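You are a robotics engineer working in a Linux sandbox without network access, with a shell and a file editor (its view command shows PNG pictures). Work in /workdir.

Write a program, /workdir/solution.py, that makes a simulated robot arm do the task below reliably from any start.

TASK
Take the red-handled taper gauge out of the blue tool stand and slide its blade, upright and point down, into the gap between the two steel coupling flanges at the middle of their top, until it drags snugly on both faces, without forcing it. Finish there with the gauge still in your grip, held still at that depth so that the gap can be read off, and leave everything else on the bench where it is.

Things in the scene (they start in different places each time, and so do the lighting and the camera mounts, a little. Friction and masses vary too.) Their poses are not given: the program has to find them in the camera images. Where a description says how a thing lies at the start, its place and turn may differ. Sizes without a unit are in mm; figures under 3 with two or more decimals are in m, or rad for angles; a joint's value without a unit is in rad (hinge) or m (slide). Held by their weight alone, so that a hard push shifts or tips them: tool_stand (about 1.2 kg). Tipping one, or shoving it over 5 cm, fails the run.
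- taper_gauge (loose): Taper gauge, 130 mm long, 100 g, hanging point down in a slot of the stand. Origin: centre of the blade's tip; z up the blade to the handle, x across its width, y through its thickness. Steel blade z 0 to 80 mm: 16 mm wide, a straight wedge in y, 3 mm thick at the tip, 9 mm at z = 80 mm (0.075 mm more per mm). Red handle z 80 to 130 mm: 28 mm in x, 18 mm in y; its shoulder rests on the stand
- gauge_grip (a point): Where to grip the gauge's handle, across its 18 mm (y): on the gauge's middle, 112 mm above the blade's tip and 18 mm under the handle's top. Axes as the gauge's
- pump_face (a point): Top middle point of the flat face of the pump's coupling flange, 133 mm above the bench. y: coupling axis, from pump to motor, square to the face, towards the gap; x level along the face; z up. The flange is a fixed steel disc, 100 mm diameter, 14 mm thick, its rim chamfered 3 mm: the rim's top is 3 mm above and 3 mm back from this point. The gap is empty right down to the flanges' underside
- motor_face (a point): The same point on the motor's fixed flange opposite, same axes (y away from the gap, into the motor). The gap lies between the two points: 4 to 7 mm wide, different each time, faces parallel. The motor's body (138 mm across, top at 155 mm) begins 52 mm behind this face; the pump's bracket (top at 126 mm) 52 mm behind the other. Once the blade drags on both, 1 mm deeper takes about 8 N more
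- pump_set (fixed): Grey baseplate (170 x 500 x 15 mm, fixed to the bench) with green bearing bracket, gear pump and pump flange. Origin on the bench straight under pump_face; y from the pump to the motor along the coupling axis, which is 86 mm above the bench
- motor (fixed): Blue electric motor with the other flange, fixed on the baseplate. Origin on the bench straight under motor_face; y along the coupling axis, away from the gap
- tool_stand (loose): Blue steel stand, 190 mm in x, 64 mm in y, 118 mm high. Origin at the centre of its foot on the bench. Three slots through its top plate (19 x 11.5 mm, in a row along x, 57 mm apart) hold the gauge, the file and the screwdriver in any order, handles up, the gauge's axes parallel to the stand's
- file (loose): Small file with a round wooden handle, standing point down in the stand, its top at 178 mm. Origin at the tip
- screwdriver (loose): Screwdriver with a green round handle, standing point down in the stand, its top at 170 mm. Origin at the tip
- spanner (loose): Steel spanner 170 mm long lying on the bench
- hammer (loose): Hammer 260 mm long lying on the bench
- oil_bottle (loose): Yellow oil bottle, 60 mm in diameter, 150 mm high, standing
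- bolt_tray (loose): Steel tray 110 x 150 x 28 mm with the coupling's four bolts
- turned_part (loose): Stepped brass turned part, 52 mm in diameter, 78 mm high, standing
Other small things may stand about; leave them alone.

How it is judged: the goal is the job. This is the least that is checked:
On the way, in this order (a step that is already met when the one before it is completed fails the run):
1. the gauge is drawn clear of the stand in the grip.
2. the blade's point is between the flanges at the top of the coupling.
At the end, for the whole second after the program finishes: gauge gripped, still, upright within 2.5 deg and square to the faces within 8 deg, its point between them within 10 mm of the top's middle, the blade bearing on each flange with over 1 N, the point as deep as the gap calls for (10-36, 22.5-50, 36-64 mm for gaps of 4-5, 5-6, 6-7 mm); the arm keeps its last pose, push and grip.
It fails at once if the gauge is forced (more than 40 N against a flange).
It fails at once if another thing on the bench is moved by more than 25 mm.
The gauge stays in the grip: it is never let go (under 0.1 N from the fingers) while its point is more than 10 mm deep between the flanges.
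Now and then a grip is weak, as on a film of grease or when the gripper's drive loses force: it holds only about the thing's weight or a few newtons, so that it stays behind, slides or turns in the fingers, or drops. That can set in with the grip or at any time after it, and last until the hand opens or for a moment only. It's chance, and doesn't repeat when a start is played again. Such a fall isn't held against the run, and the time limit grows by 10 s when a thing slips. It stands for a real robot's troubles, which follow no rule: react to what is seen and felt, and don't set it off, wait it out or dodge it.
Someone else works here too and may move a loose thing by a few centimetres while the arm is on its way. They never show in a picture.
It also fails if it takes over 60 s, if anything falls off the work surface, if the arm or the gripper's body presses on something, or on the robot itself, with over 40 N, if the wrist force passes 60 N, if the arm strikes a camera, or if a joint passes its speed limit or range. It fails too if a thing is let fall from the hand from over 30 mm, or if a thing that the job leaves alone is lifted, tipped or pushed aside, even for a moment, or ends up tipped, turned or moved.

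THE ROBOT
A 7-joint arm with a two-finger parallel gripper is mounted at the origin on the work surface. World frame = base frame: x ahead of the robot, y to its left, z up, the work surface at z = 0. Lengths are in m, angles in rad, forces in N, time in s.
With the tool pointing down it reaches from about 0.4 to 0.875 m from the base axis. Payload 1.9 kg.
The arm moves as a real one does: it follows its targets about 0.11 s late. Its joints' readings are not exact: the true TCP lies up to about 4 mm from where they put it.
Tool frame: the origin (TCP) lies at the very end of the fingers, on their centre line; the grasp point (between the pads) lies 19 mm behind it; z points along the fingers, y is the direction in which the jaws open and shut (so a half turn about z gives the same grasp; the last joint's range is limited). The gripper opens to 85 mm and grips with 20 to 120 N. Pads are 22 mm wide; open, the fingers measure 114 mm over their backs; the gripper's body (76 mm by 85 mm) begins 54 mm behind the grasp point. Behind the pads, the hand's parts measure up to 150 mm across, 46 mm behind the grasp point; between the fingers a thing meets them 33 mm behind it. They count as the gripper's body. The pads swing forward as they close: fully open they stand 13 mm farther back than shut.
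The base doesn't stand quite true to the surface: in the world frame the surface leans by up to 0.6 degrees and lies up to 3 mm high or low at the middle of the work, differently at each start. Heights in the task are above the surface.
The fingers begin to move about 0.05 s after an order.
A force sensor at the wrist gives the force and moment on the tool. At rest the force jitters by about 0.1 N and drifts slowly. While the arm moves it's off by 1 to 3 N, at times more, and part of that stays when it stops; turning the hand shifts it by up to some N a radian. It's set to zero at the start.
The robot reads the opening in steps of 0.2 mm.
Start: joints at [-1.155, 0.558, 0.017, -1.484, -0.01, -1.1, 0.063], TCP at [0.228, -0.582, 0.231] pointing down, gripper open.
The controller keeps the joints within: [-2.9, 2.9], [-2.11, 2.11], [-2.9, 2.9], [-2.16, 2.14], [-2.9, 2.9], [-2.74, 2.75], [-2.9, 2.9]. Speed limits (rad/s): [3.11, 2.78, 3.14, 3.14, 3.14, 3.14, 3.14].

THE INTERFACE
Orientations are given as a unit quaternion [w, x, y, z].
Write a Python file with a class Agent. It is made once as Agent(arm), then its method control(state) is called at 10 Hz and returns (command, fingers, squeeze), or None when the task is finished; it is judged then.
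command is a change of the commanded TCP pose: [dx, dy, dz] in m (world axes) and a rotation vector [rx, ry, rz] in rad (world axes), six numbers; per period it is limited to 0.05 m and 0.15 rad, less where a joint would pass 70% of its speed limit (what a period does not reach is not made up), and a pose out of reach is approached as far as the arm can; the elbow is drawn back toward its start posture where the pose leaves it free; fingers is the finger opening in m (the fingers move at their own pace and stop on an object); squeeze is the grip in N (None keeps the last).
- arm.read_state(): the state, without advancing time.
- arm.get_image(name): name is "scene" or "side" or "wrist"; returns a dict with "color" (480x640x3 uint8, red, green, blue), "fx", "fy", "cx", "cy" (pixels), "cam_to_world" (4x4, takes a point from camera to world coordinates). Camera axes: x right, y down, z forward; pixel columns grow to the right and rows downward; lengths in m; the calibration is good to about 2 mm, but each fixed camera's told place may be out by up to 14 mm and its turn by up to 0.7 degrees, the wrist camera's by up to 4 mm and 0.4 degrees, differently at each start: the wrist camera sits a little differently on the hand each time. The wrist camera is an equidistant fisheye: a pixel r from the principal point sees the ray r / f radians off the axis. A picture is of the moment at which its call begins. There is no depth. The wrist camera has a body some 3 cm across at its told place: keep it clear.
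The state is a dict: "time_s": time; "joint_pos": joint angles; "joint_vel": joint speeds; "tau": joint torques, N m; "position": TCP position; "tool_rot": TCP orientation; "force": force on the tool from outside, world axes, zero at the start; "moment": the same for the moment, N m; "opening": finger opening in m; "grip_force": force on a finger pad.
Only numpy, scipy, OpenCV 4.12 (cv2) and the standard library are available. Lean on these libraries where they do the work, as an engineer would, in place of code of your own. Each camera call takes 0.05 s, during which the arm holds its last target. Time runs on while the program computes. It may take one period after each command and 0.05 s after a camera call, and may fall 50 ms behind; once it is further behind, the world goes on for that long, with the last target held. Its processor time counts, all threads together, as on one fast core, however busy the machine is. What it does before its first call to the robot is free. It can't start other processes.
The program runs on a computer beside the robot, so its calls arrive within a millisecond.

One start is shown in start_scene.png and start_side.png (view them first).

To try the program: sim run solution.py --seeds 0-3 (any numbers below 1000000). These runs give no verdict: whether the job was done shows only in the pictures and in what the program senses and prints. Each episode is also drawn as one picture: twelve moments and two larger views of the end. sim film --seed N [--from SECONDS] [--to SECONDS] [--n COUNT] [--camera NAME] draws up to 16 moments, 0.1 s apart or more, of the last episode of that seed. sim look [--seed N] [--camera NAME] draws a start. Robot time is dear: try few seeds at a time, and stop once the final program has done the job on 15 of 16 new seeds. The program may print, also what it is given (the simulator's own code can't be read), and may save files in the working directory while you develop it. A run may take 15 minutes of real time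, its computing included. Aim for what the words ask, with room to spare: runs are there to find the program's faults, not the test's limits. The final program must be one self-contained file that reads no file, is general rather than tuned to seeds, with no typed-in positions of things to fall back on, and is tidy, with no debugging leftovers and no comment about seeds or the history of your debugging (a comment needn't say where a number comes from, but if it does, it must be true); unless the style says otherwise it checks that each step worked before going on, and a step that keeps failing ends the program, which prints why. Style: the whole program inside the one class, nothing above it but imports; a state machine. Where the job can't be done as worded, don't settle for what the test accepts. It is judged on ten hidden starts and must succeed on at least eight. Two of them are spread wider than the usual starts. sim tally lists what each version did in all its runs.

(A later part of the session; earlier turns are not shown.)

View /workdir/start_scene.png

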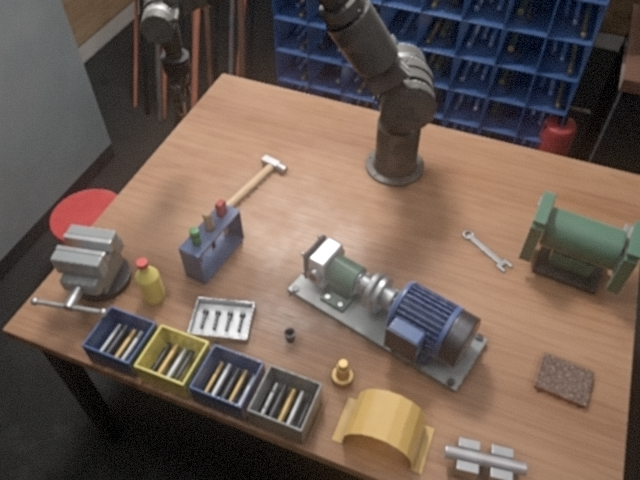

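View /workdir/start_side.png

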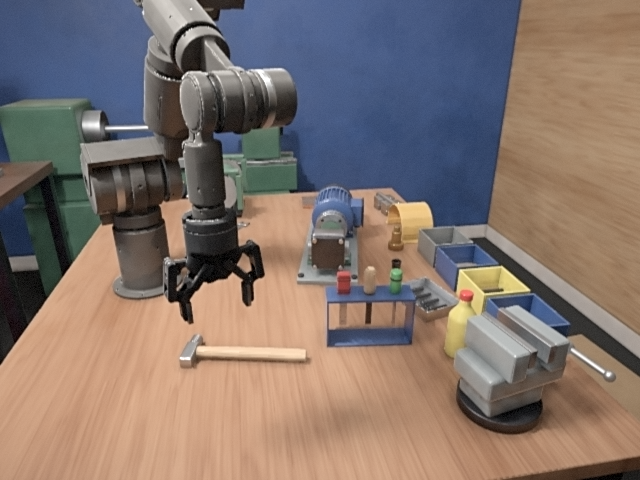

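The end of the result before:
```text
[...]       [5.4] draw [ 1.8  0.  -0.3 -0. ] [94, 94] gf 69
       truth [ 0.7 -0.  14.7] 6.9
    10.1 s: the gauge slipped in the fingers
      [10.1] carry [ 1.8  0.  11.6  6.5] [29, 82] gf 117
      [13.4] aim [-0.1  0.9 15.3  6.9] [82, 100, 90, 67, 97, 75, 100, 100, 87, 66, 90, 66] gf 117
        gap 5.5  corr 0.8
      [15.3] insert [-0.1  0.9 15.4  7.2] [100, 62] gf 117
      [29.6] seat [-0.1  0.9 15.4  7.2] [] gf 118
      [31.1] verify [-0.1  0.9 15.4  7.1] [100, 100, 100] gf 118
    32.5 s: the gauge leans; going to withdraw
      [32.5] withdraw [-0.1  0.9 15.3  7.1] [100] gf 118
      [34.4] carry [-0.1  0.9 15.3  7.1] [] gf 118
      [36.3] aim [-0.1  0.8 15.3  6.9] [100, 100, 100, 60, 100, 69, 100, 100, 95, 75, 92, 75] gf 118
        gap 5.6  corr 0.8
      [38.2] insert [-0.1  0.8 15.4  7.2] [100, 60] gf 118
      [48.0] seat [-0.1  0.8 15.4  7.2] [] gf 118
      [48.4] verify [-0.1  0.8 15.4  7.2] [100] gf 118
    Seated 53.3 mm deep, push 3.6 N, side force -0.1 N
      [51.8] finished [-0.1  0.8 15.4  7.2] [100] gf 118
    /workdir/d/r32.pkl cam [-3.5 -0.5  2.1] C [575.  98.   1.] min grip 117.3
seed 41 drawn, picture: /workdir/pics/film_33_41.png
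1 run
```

```bash
cd /workdir && awk 'length>120' solution.py; python3 -m pyflakes solution.py 2>/dev/null; sim run solution.py --seeds 100-103
```

```text
seed 100: ran (29.2 s)
  peaks (forces smoothed over 0.04 s; joint_speed as a share of its limit): {'wrist_N': 4.21, 'joint_speed': 0.34}
  printed:
    Seated 41.3 mm deep, push 2.8 N, side force 0.4 N
seed 101: ran (31.8 s)
  peaks (forces smoothed over 0.04 s; joint_speed as a share of its limit): {'wrist_N': 6.21, 'joint_speed': 0.19}
  printed:
    Seated 53.7 mm deep, push 4.6 N, side force -0.4 N
seed 102: ran (28.17 s, 0.07 s of it while the program computed)
  peaks (forces smoothed over 0.04 s; joint_speed as a share of its limit): {'wrist_N': 17.83, 'joint_speed': 0.19}
  printed:
    Seated 34.8 mm deep, push 3.7 N, side force 0.5 N
seed 103: ran (24.8 s)
  peaks (forces smoothed over 0.04 s; joint_speed as a share of its limit): {'wrist_N': 7.12, 'joint_speed': 0.18}
  printed:
    Seated 20.2 mm deep, push 2.4 N, side force 0.1 N
seed 100 drawn, picture: /workdir/pics/film_37_100.png
seed 101 drawn, picture: /workdir/pics/film_37_101.png
seed 102 drawn, picture: /workdir/pics/film_37_102.png
seed 103 drawn, picture: /workdir/pics/film_37_103.png
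4 run
```

View /workdir/pics/film_37_102.png

View /workdir/pics/film_37_103.png

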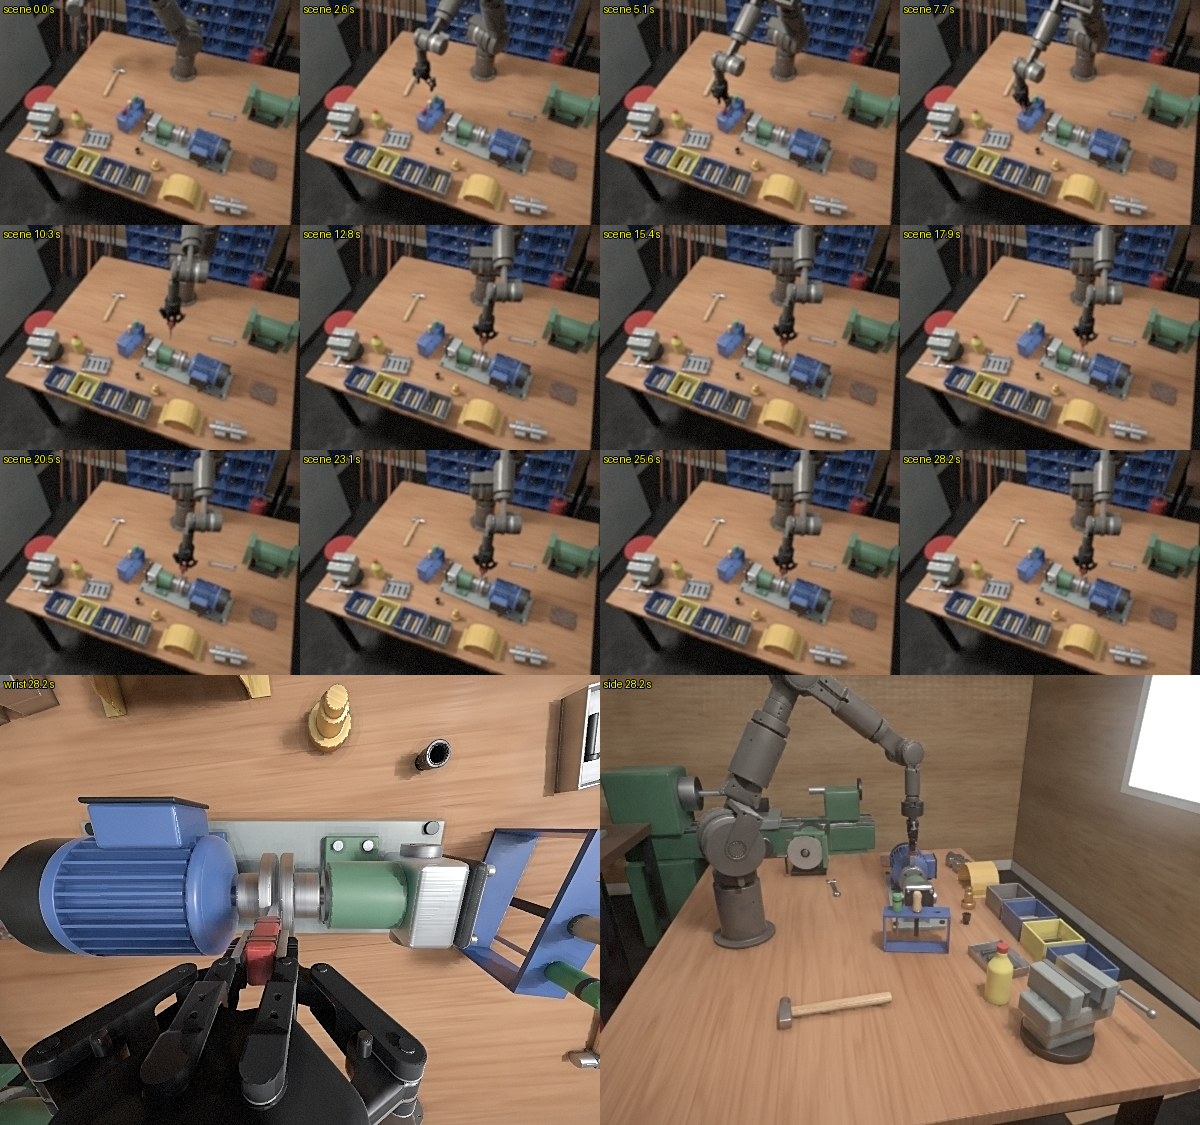

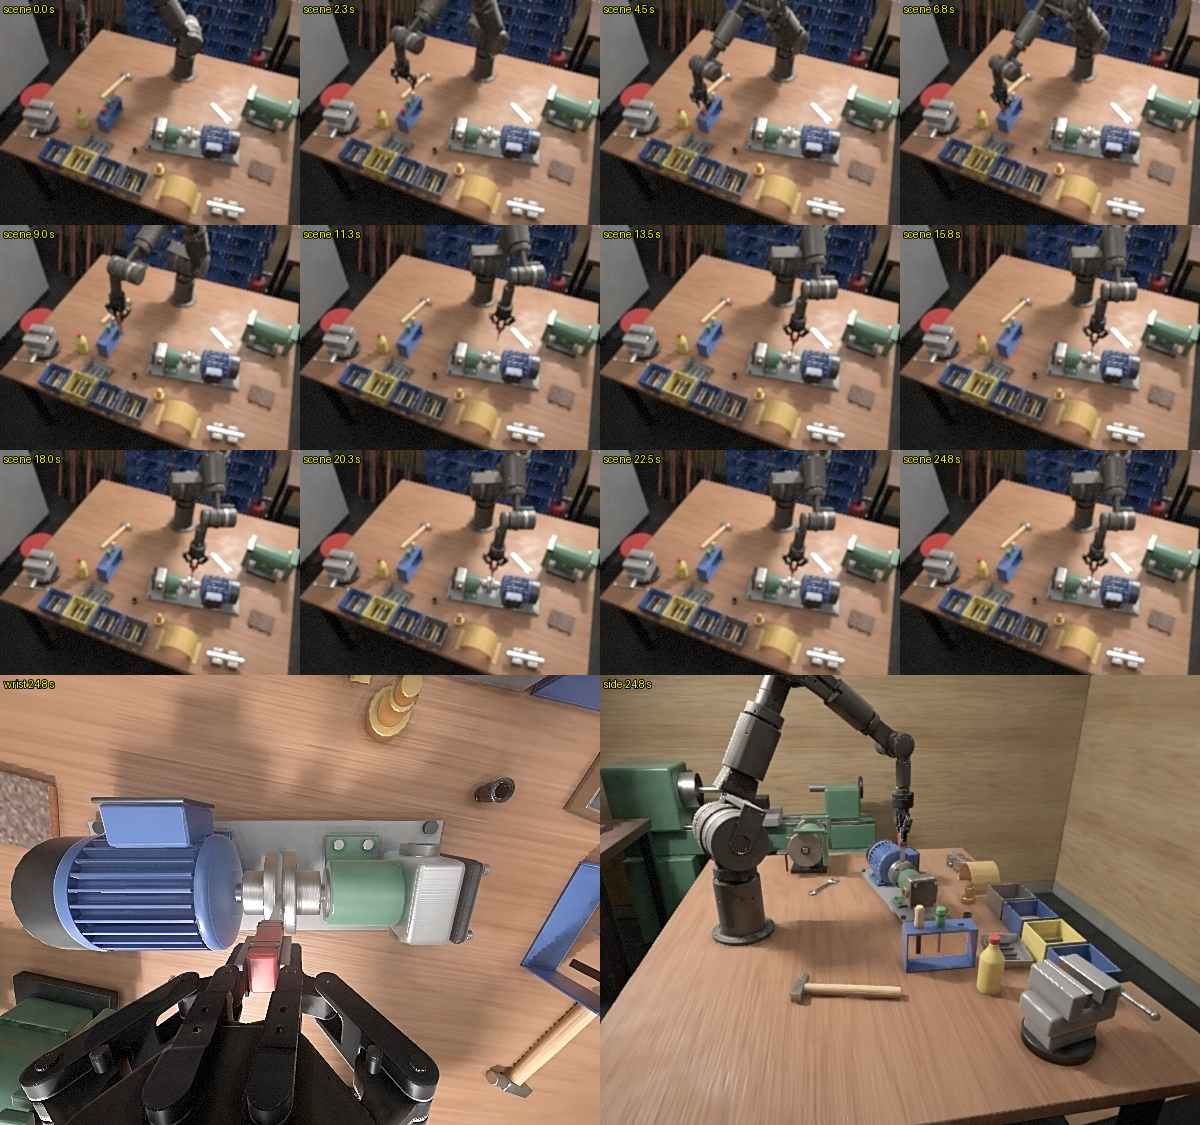

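```bash
cd /workdir && python3 - <<'EOF'
import pickle,numpy as np
for n in range(10,33):
    try: log,_=pickle.load(open(f'd/r{n}.pkl','rb'))
    except Exception as e: continue
    by={}
    for l in log:
        f=np.linalg.norm(l['st']['force']); 
        if f>by.get(l['state'],(0,))[0]: by[l['state']]=(f,l['st']['force'])
    top=sorted(by.items(),key=lambda k:-k[1][0])[:2]
    print(n,[(k,round(v[0],1),np.round(v[1]).tolist()) for k,v in top])
EOF
```

```bash
cd /workdir && sim run solution.py --seeds 104-107
```

```text
10 [('find_gauge', np.float64(3.3), [-0.0, -3.0, 2.0]), ('grip', np.float64(2.6), [-2.0, 1.0, 1.0])]
11 [('verify', np.float64(4.1), [2.0, -2.0, 3.0]), ('carry', np.float64(3.5), [-1.0, -2.0, -3.0])]
12 [('verify', np.float64(6.4), [4.0, -2.0, 4.0]), ('finished', np.float64(6.3), [4.0, -2.0, 4.0])]
13 [('grip', np.float64(7.4), [2.0, 1.0, 7.0]), ('draw', np.float64(5.9), [-2.0, 3.0, 5.0])]
14 [('draw', np.float64(9.4), [-1.0, 2.0, 9.0]), ('grip', np.float64(8.8), [3.0, -1.0, 8.0])]
15 [('draw', np.float64(12.4), [2.0, -1.0, 12.0]), ('grip', np.float64(11.9), [3.0, -1.0, 12.0])]
16 [('grip', np.float64(6.6), [2.0, -0.0, 6.0]), ('verify', np.float64(4.3), [1.0, -2.0, 4.0])]
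17 [('grip', np.float64(9.9), [-1.0, 2.0, 10.0]), ('draw', np.float64(6.0), [-0.0, 1.0, 6.0])]
18 [('withdraw', np.float64(11.2), [-0.0, -11.0, -0.0]), ('draw', np.float64(11.1), [-1.0, 1.0, 11.0])]
19 [('draw', np.float64(11.5), [-2.0, 2.0, 11.0]), ('grip', np.float64(11.1), [-1.0, 1.0, 11.0])]
20 [('draw', np.float64(13.2), [-0.0, 1.0, 13.0]), ('grip', np.float64(12.4), [2.0, -1.0, 12.0])]
21 [('draw', np.float64(9.9), [2.0, 1.0, 10.0]), ('grip', np.float64(8.0), [1.0, 0.0, 8.0])]
22 [('withdraw', np.float64(11.5), [-0.0, 1.0, 12.0]), ('grip', np.float64(7.5), [-2.0, 2.0, 7.0])]
23 [('withdraw', np.float64(11.5), [5.0, 4.0, -9.0]), ('grip', np.float64(11.1), [-1.0, 2.0, 11.0])]
24 [('grip', np.float64(10.2), [3.0, -2.0, 10.0]), ('withdraw', np.float64(9.0), [6.0, -7.0, -1.0])]
25 [('draw', np.float64(11.3), [-2.0, 2.0, 11.0]), ('grip', np.float64(10.8), [-2.0, 2.0, 10.0])]
26 [('grip', np.float64(11.4), [-1.0, 1.0, 11.0]), ('draw', np.float64(11.4), [-1.0, 1.0, 11.0])]
27 [('draw', np.float64(16.2), [3.0, -2.0, 16.0]), ('grip', np.float64(14.2), [2.0, -2.0, 14.0])]
28 [('grip', np.float64(10.1), [-1.0, 1.0, 10.0]), ('draw', np.float64(10.0), [-2.0, 1.0, 10.0])]
29 [('grip', np.float64(8.0), [1.0, -2.0, 7.0]), ('verify', np.float64(4.7), [0.0, -2.0, 4.0])]
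30 [('grip', np.float64(14.7), [4.0, -1.0, 14.0]), ('draw', np.float64(14.4), [3.0, -1.0, 14.0])]
31 [('grip', np.float64(13.7), [3.0, -2.0, 13.0]), ('insert', np.float64(10.9), [-1.0, 11.0, -2.0])]
32 [('grip', np.float64(13.7), [3.0, -2.0, 13.0]), ('draw', np.float64(10.2), [0.0, -0.0, 10.0])]
```

```text
seed 104: ran (30.45 s)
  peaks (forces smoothed over 0.04 s; joint_speed as a share of its limit): {'wrist_N': 12.12, 'joint_speed': 0.19}
  printed:
    Seated 46.4 mm deep, push 5.1 N, side force 1.4 N
seed 105: ran (25.7 s)
  peaks (forces smoothed over 0.04 s; joint_speed as a share of its limit): {'wrist_N': 5.94, 'joint_speed': 0.22}
  printed:
    Seated 25.0 mm deep, push 3.0 N, side force -0.1 N
seed 106: ran (24.1 s, 0.1 s of it while the program computed)
  peaks (forces smoothed over 0.04 s; joint_speed as a share of its limit): {'wrist_N': 4.01, 'joint_speed': 0.22}
  printed:
    Seated 16.7 mm deep, push 1.9 N, side force -0.2 N
seed 107: ran (23.0 s)
  peaks (forces smoothed over 0.04 s; joint_speed as a share of its limit): {'wrist_N': 9.78, 'joint_speed': 0.19}
  printed:
    19.8 s: the gauge slipped in the fingers
    Seated 19.9 mm deep, push 3.5 N, side force 0.0 N
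seed 104 drawn, picture: /workdir/pics/film_41_104.png
seed 105 drawn, picture: /workdir/pics/film_41_105.png
seed 106 drawn, picture: /workdir/pics/film_41_106.png
seed 107 drawn, picture: /workdir/pics/film_41_107.png
4 run
```

```bash
cd /workdir && sim film --seed 107 --from 17.5 --to 23 --n 12 --camera wrist; sim film --seed 106 --from 18 --to 24.1 --n 8 --camera wrist
```

View /workdir/pics/film_41_107.png

```text
picture: /workdir/pics/part_0_107.png
picture: /workdir/pics/part_1_106.png
```

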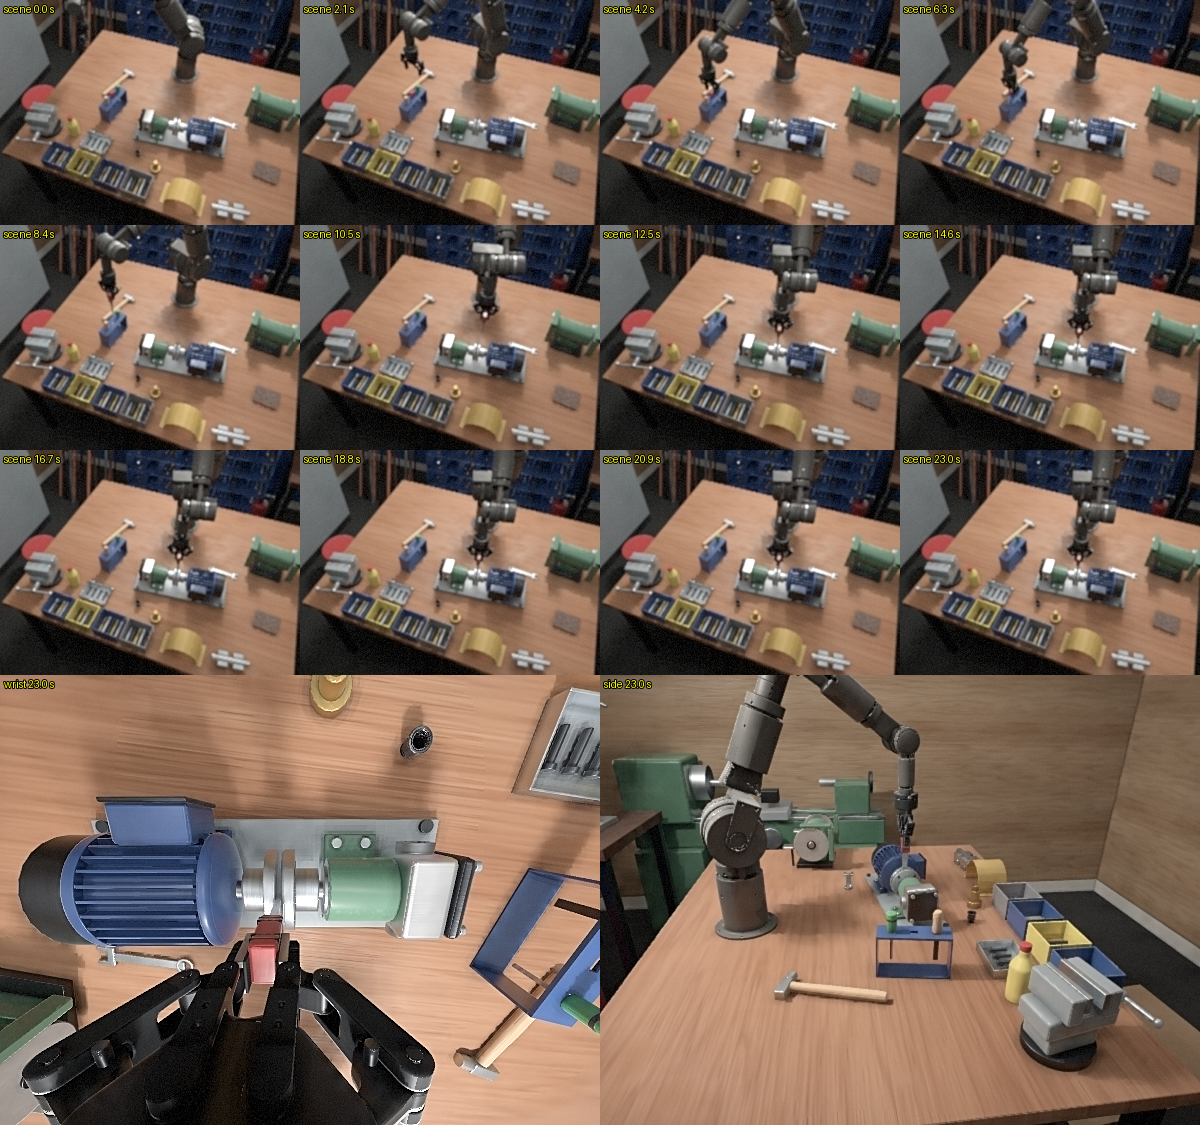

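View /workdir/pics/part_0_107.png

View /workdir/pics/part_1_106.png

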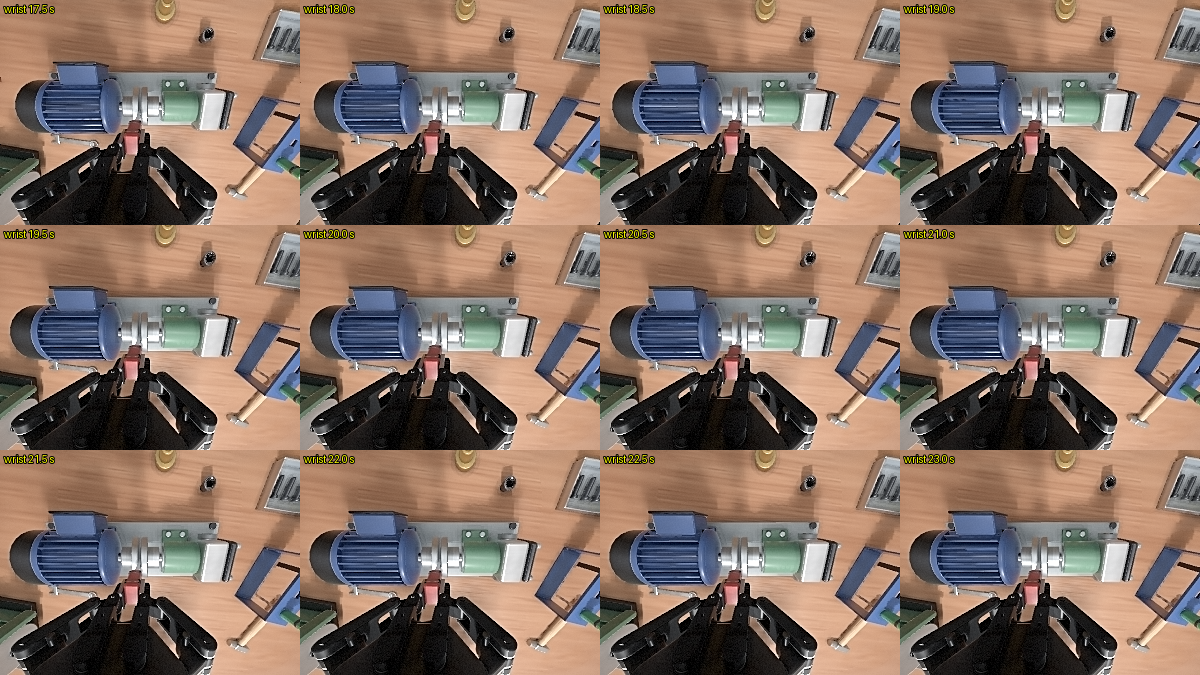

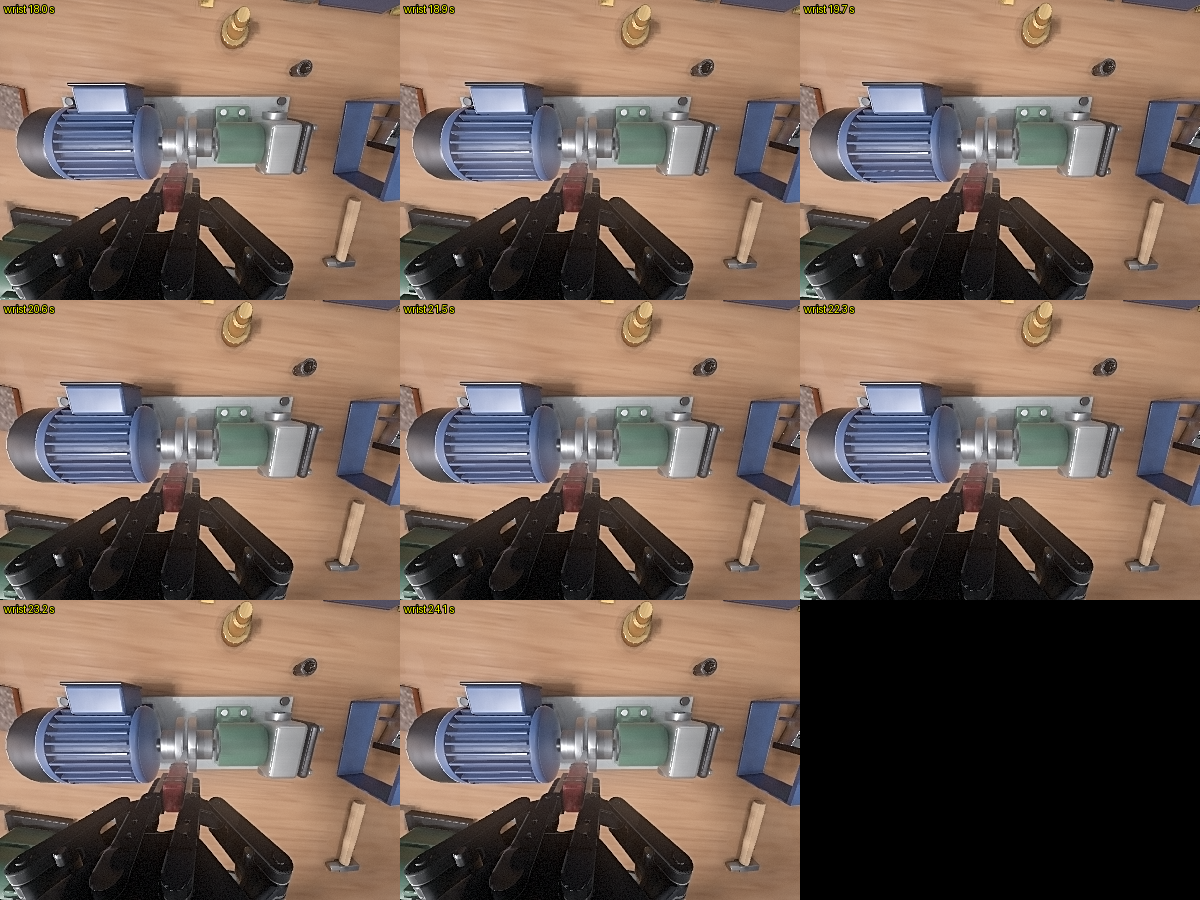

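```bash
cd /workdir && sim run solution.py --seeds 108-111
```

```text
seed 108: ran (25.4 s)
  peaks (forces smoothed over 0.04 s; joint_speed as a share of its limit): {'wrist_N': 9.67, 'joint_speed': 0.21}
  printed:
    Seated 21.0 mm deep, push 4.0 N, side force -0.5 N
seed 109: ran (26.3 s)
  peaks (forces smoothed over 0.04 s; joint_speed as a share of its limit): {'wrist_N': 6.53, 'joint_speed': 0.24}
  printed:
    Seated 25.4 mm deep, push 2.9 N, side force 0.6 N
seed 110: ran (31.4 s)
  peaks (forces smoothed over 0.04 s; joint_speed as a share of its limit): {'wrist_N': 10.53, 'joint_speed': 0.17}
  printed:
    Seated 50.2 mm deep, push 4.6 N, side force -1.2 N
seed 111: ran (25.77 s, 0.07 s of it while the program computed)
  peaks (forces smoothed over 0.04 s; joint_speed as a share of its limit): {'wrist_N': 15.86, 'joint_speed': 0.18}
  printed:
    Seated 22.7 mm deep, push 4.3 N, side force 0.1 N
seed 108 drawn, picture: /workdir/pics/film_45_108.png
seed 109 drawn, picture: /workdir/pics/film_45_109.png
seed 110 drawn, picture: /workdir/pics/film_45_110.png
seed 111 drawn, picture: /workdir/pics/film_45_111.png
4 run
```

```bash
cd /workdir && sim run solution.py --seeds 112-115
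```

```text
seed 112: ran (28.22 s, 0.07 s of it while the program computed)
  peaks (forces smoothed over 0.04 s; joint_speed as a share of its limit): {'wrist_N': 16.88, 'joint_speed': 0.19}
  printed:
    Seated 38.3 mm deep, push 5.0 N, side force -0.0 N
seed 113: ran (26.2 s)
  peaks (forces smoothed over 0.04 s; joint_speed as a share of its limit): {'wrist_N': 4.34, 'joint_speed': 0.22}
  printed:
    Seated 28.7 mm deep, push 3.9 N, side force 1.0 N
seed 114: ran (27.47 s, 0.07 s of it while the program computed)
  peaks (forces smoothed over 0.04 s; joint_speed as a share of its limit): {'wrist_N': 11.5, 'joint_speed': 0.17}
  printed:
    Seated 32.7 mm deep, push 3.5 N, side force 0.3 N
seed 115: ran (24.55 s)
  peaks (forces smoothed over 0.04 s; joint_speed as a share of its limit): {'wrist_N': 11.27, 'joint_speed': 0.18}
  printed:
    Seated 22.8 mm deep, push 3.8 N, side force 0.4 N
seed 112 drawn, picture: /workdir/pics/film_49_112.png
seed 113 drawn, picture: /workdir/pics/film_49_113.png
seed 114 drawn, picture: /workdir/pics/film_49_114.png
seed 115 drawn, picture: /workdir/pics/film_49_115.png
4 run
```

```bash
cd /workdir && python3 - <<'EOF'
import cv2,glob,numpy as np
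ends=[];diffs=[]
for s in range(100,116):
    im=cv2.imread(glob.glob(f'pics/film_*_{s}.png')[0])
    w=im[675+130:675+330,170:370]; sd=im[675+90:675+290,600+210:600+410]
    t=np.hstack([w,sd]).copy(); cv2.putText(t,str(s),(4,18),0,.6,(0,255,255),2); ends.append(t)
    a=im[0:225,0:300]; b=im[450:675,900:1200]
    d=np.clip(cv2.absdiff(cv2.GaussianBlur(a,(3,3),0),cv2.GaussianBlur(b,(3,3),0)).max(2)*4.,0,255).astype(np.uint8)
    o=(a*.45).astype(np.uint8); o[...,2]=np.maximum(o[...,2],d); o[...,1]=np.maximum(o[...,1],d)
    o=cv2.resize(o,(400,300)); cv2.putText(o,str(s),(4,290),0,.6,(255,255,255),2); diffs.append(o)
g=lambda L:np.vstack([np.hstack(L[i:i+4]) for i in range(0,16,4)])
cv2.imwrite('ends.png',g(ends)); cv2.imwrite('diffs.png',g(diffs))
EOF
sim tally | tail -30
```

View /workdir/ends.png

View /workdir/diffs.png

```text
versions 1-6: 16 runs
version 7, dev_draw.py: 1 runs, on seeds 13; peak wrist force 9 N, highest fall 0 mm, largest shift of a thing to be left alone 1 mm
version 8, dev_gap.py: 1 runs, on seeds 9; peak wrist force 8 N, highest fall 28 mm, largest shift of a thing to be left alone 3 mm
version 9, dev_miss.py: 1 runs, on seeds 7; peak wrist force 12 N, highest fall 0 mm, largest shift of a thing to be left alone 0 mm
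version 10, dev_miss.py: 1 runs, on seeds 7; peak wrist force 12 N, highest fall 0 mm, largest shift of a thing to be left alone 0 mm
version 11, dev_tilt.py: 1 runs, on seeds 12; peak wrist force 14 N, highest fall 0 mm, largest shift of a thing to be left alone 0 mm
version 12, dev_draw.py: 1 runs, on seeds 14; peak wrist force 10 N, highest fall 0 mm, largest shift of a thing to be left alone 1 mm
version 13, dev_gap.py: 2 runs, on seeds 11,15; peak wrist force 11 N, highest fall 32 mm, largest shift of a thing to be left alone 0 mm
version 14, dev_tilt.py: 1 runs, on seeds 41; peak wrist force 9 N, highest fall 0 mm, largest shift of a thing to be left alone 0 mm
version 15, dev.py: 6 runs, on seeds 16-21; peak wrist force 16 N, highest fall 0 mm, largest shift of a thing to be left alone 1 mm
version 16, dev_tilt.py: 1 runs, on seeds 41; peak wrist force 13 N, highest fall 0 mm, largest shift of a thing to be left alone 0 mm
version 17, dev_tilt.py: 1 runs, on seeds 41; peak wrist force 13 N, highest fall 0 mm, largest shift of a thing to be left alone 0 mm
version 18, solution.py as it stands: 16 runs, on seeds 100-115; peak wrist force 18 N, highest fall 0 mm, largest shift of a thing to be left alone 2 mm
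```

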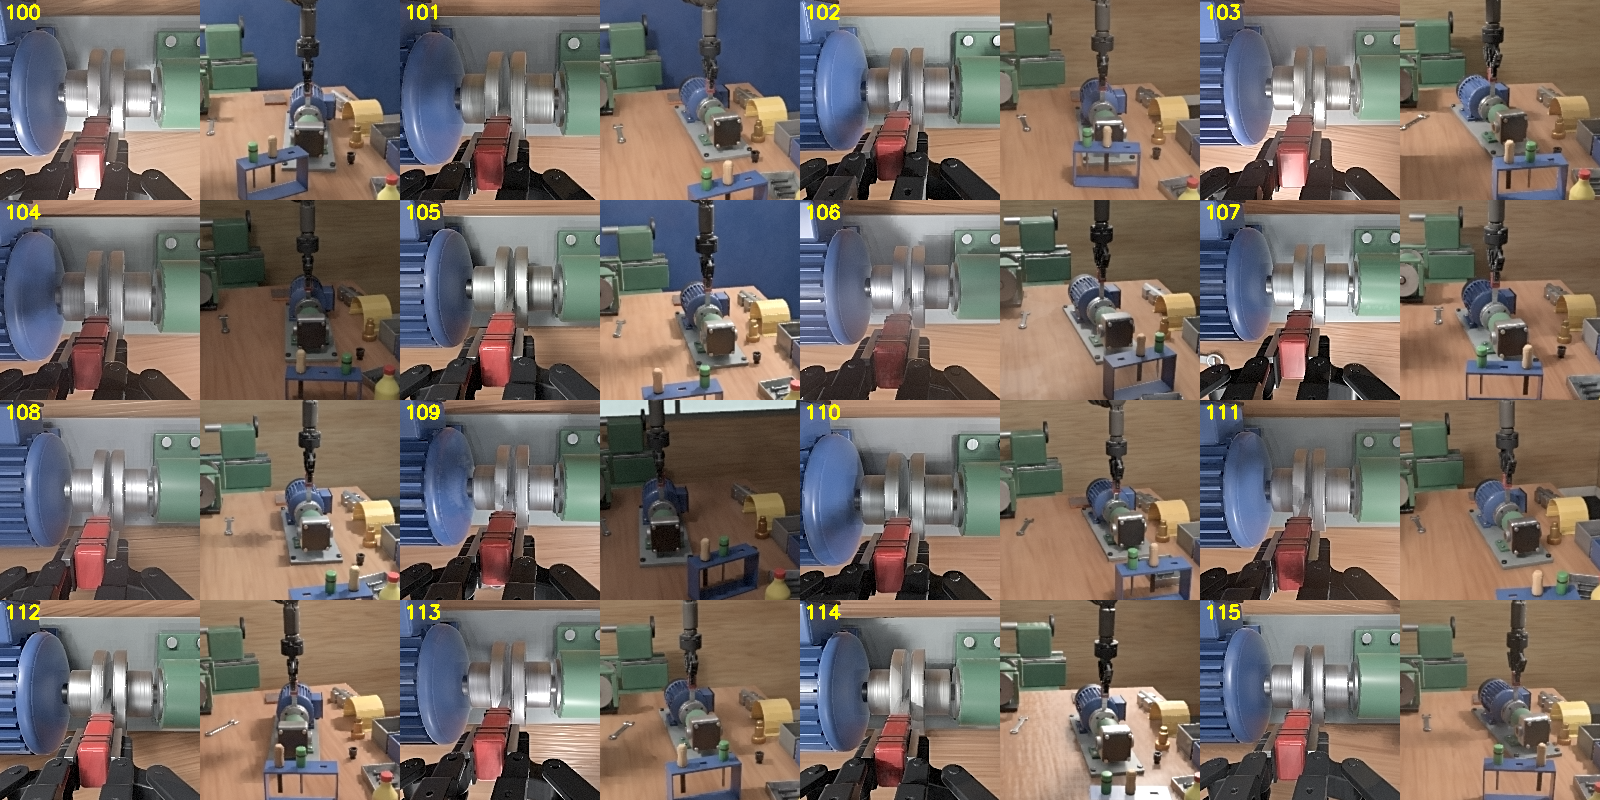

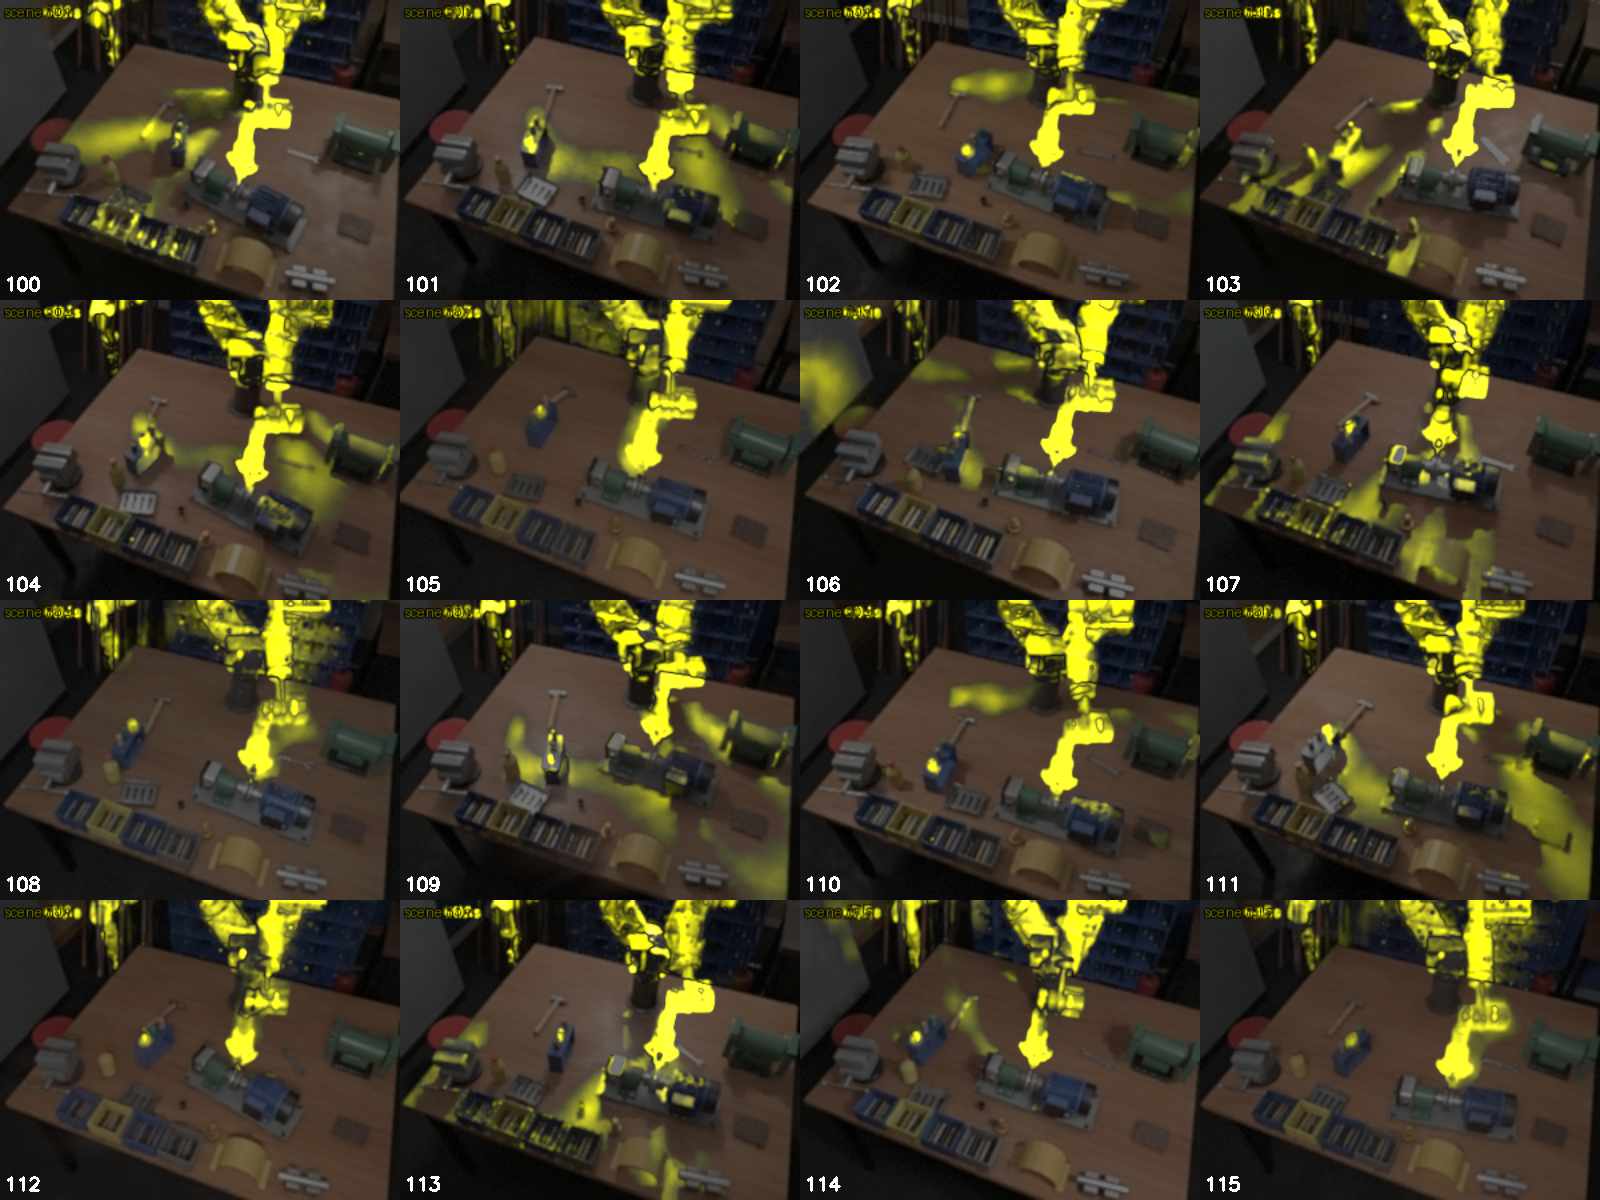

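```bash
cd /workdir && sim tally --help 2>&1 | head -20; sim tally | head -8; rm -f solution_before_fix.txt; python3 - <<'EOF'
import ast
src=open('solution.py').read(); t=ast.parse(src)
print([type(n).__name__ for n in t.body], len(src.splitlines()))
c=t.body[-1]
names=[n.name for n in c.body if isinstance(n,ast.FunctionDef)]
print('unused:',[n for n in names if src.count(n)<2])
EOF
grep -n -i -E "seed|debug|open\(|pickle|todo|straighten" solution.py; grep -n "#" solution.py
```

```text
usage: sim tally [-h] [program]

positional arguments:
  program

options:
  -h, --help  show this help message and exit
versions 1-6: 16 runs
version 7, dev_draw.py: 1 runs, on seeds 13; peak wrist force 9 N, highest fall 0 mm, largest shift of a thing to be left alone 1 mm
version 8, dev_gap.py: 1 runs, on seeds 9; peak wrist force 8 N, highest fall 28 mm, largest shift of a thing to be left alone 3 mm
version 9, dev_miss.py: 1 runs, on seeds 7; peak wrist force 12 N, highest fall 0 mm, largest shift of a thing to be left alone 0 mm
version 10, dev_miss.py: 1 runs, on seeds 7; peak wrist force 12 N, highest fall 0 mm, largest shift of a thing to be left alone 0 mm
version 11, dev_tilt.py: 1 runs, on seeds 12; peak wrist force 14 N, highest fall 0 mm, largest shift of a thing to be left alone 0 mm
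version 12, dev_draw.py: 1 runs, on seeds 14; peak wrist force 10 N, highest fall 0 mm, largest shift of a thing to be left alone 1 mm
version 13, dev_gap.py: 2 runs, on seeds 11,15; peak wrist force 11 N, highest fall 32 mm, largest shift of a thing to be left alone 0 mm
['Import', 'Import', 'ImportFrom', 'ImportFrom', 'ImportFrom', 'ClassDef'] 770
unused: ['__init__']
24:    # Geometry
26:    GRIP_HEIGHT = 0.150        # the gauge's grip point above the bench while it hangs in the stand
30:    # Face, chamfer, back of the rim and end of the hub: radius, distance behind the face, runs of points.
33:    # Arm and hand
34:    GRASP_BACK = 0.019         # the grasp point behind the TCP
36:    CAMERA_ASIDE = 0.023       # the wrist camera's offset along the jaws
38:    CARRY_HEIGHT = 0.215       # the blade's tip above the bench on the way
45:    # Feeding the blade in
46:    FEED, ENTRY_FEED = 0.0005, 0.0003         # down, per period
47:    QUICK_FEED = 0.0012                       # the same, where an earlier try found the blade to run free
48:    GIVE_LOOSE, GIVE_WEDGED = 8e-5, 1.5e-5    # sideways, per period and newton
49:    FIRST_DRAG = 1.5                          # push at which the steady feed stops
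95:    # States
220:                self.tare[2] += 0.03 * excess    # follow the sensor's drift
237:            riding_up = self.held[2] < highest - 0.002    # a weak grip is giving all that it can
285:    # Motion and touch
327:            self.target = self.tool_pose(self.sensed)    # the controller dropped what it could not reach
363:        slot = self.fit_slot(self.look(), self.slot, least_share=0.35)    # the fingers hide part of the plate
397:    # Poses
449:    # Pictures
501:    # Finding things by colour
520:        # Where blue paint meets wood there is a thin reddish fringe; other colours tend to break up.
585:    # Measuring things by their edges
664:        unlike_pad = np.log(lab[..., 0] + 10) + np.hypot(lab[..., 1], lab[..., 2]) / 25    # pads are dark or grey
680:        # The end of the top that faces the camera blends into the handle's side, so the far end is used.
```

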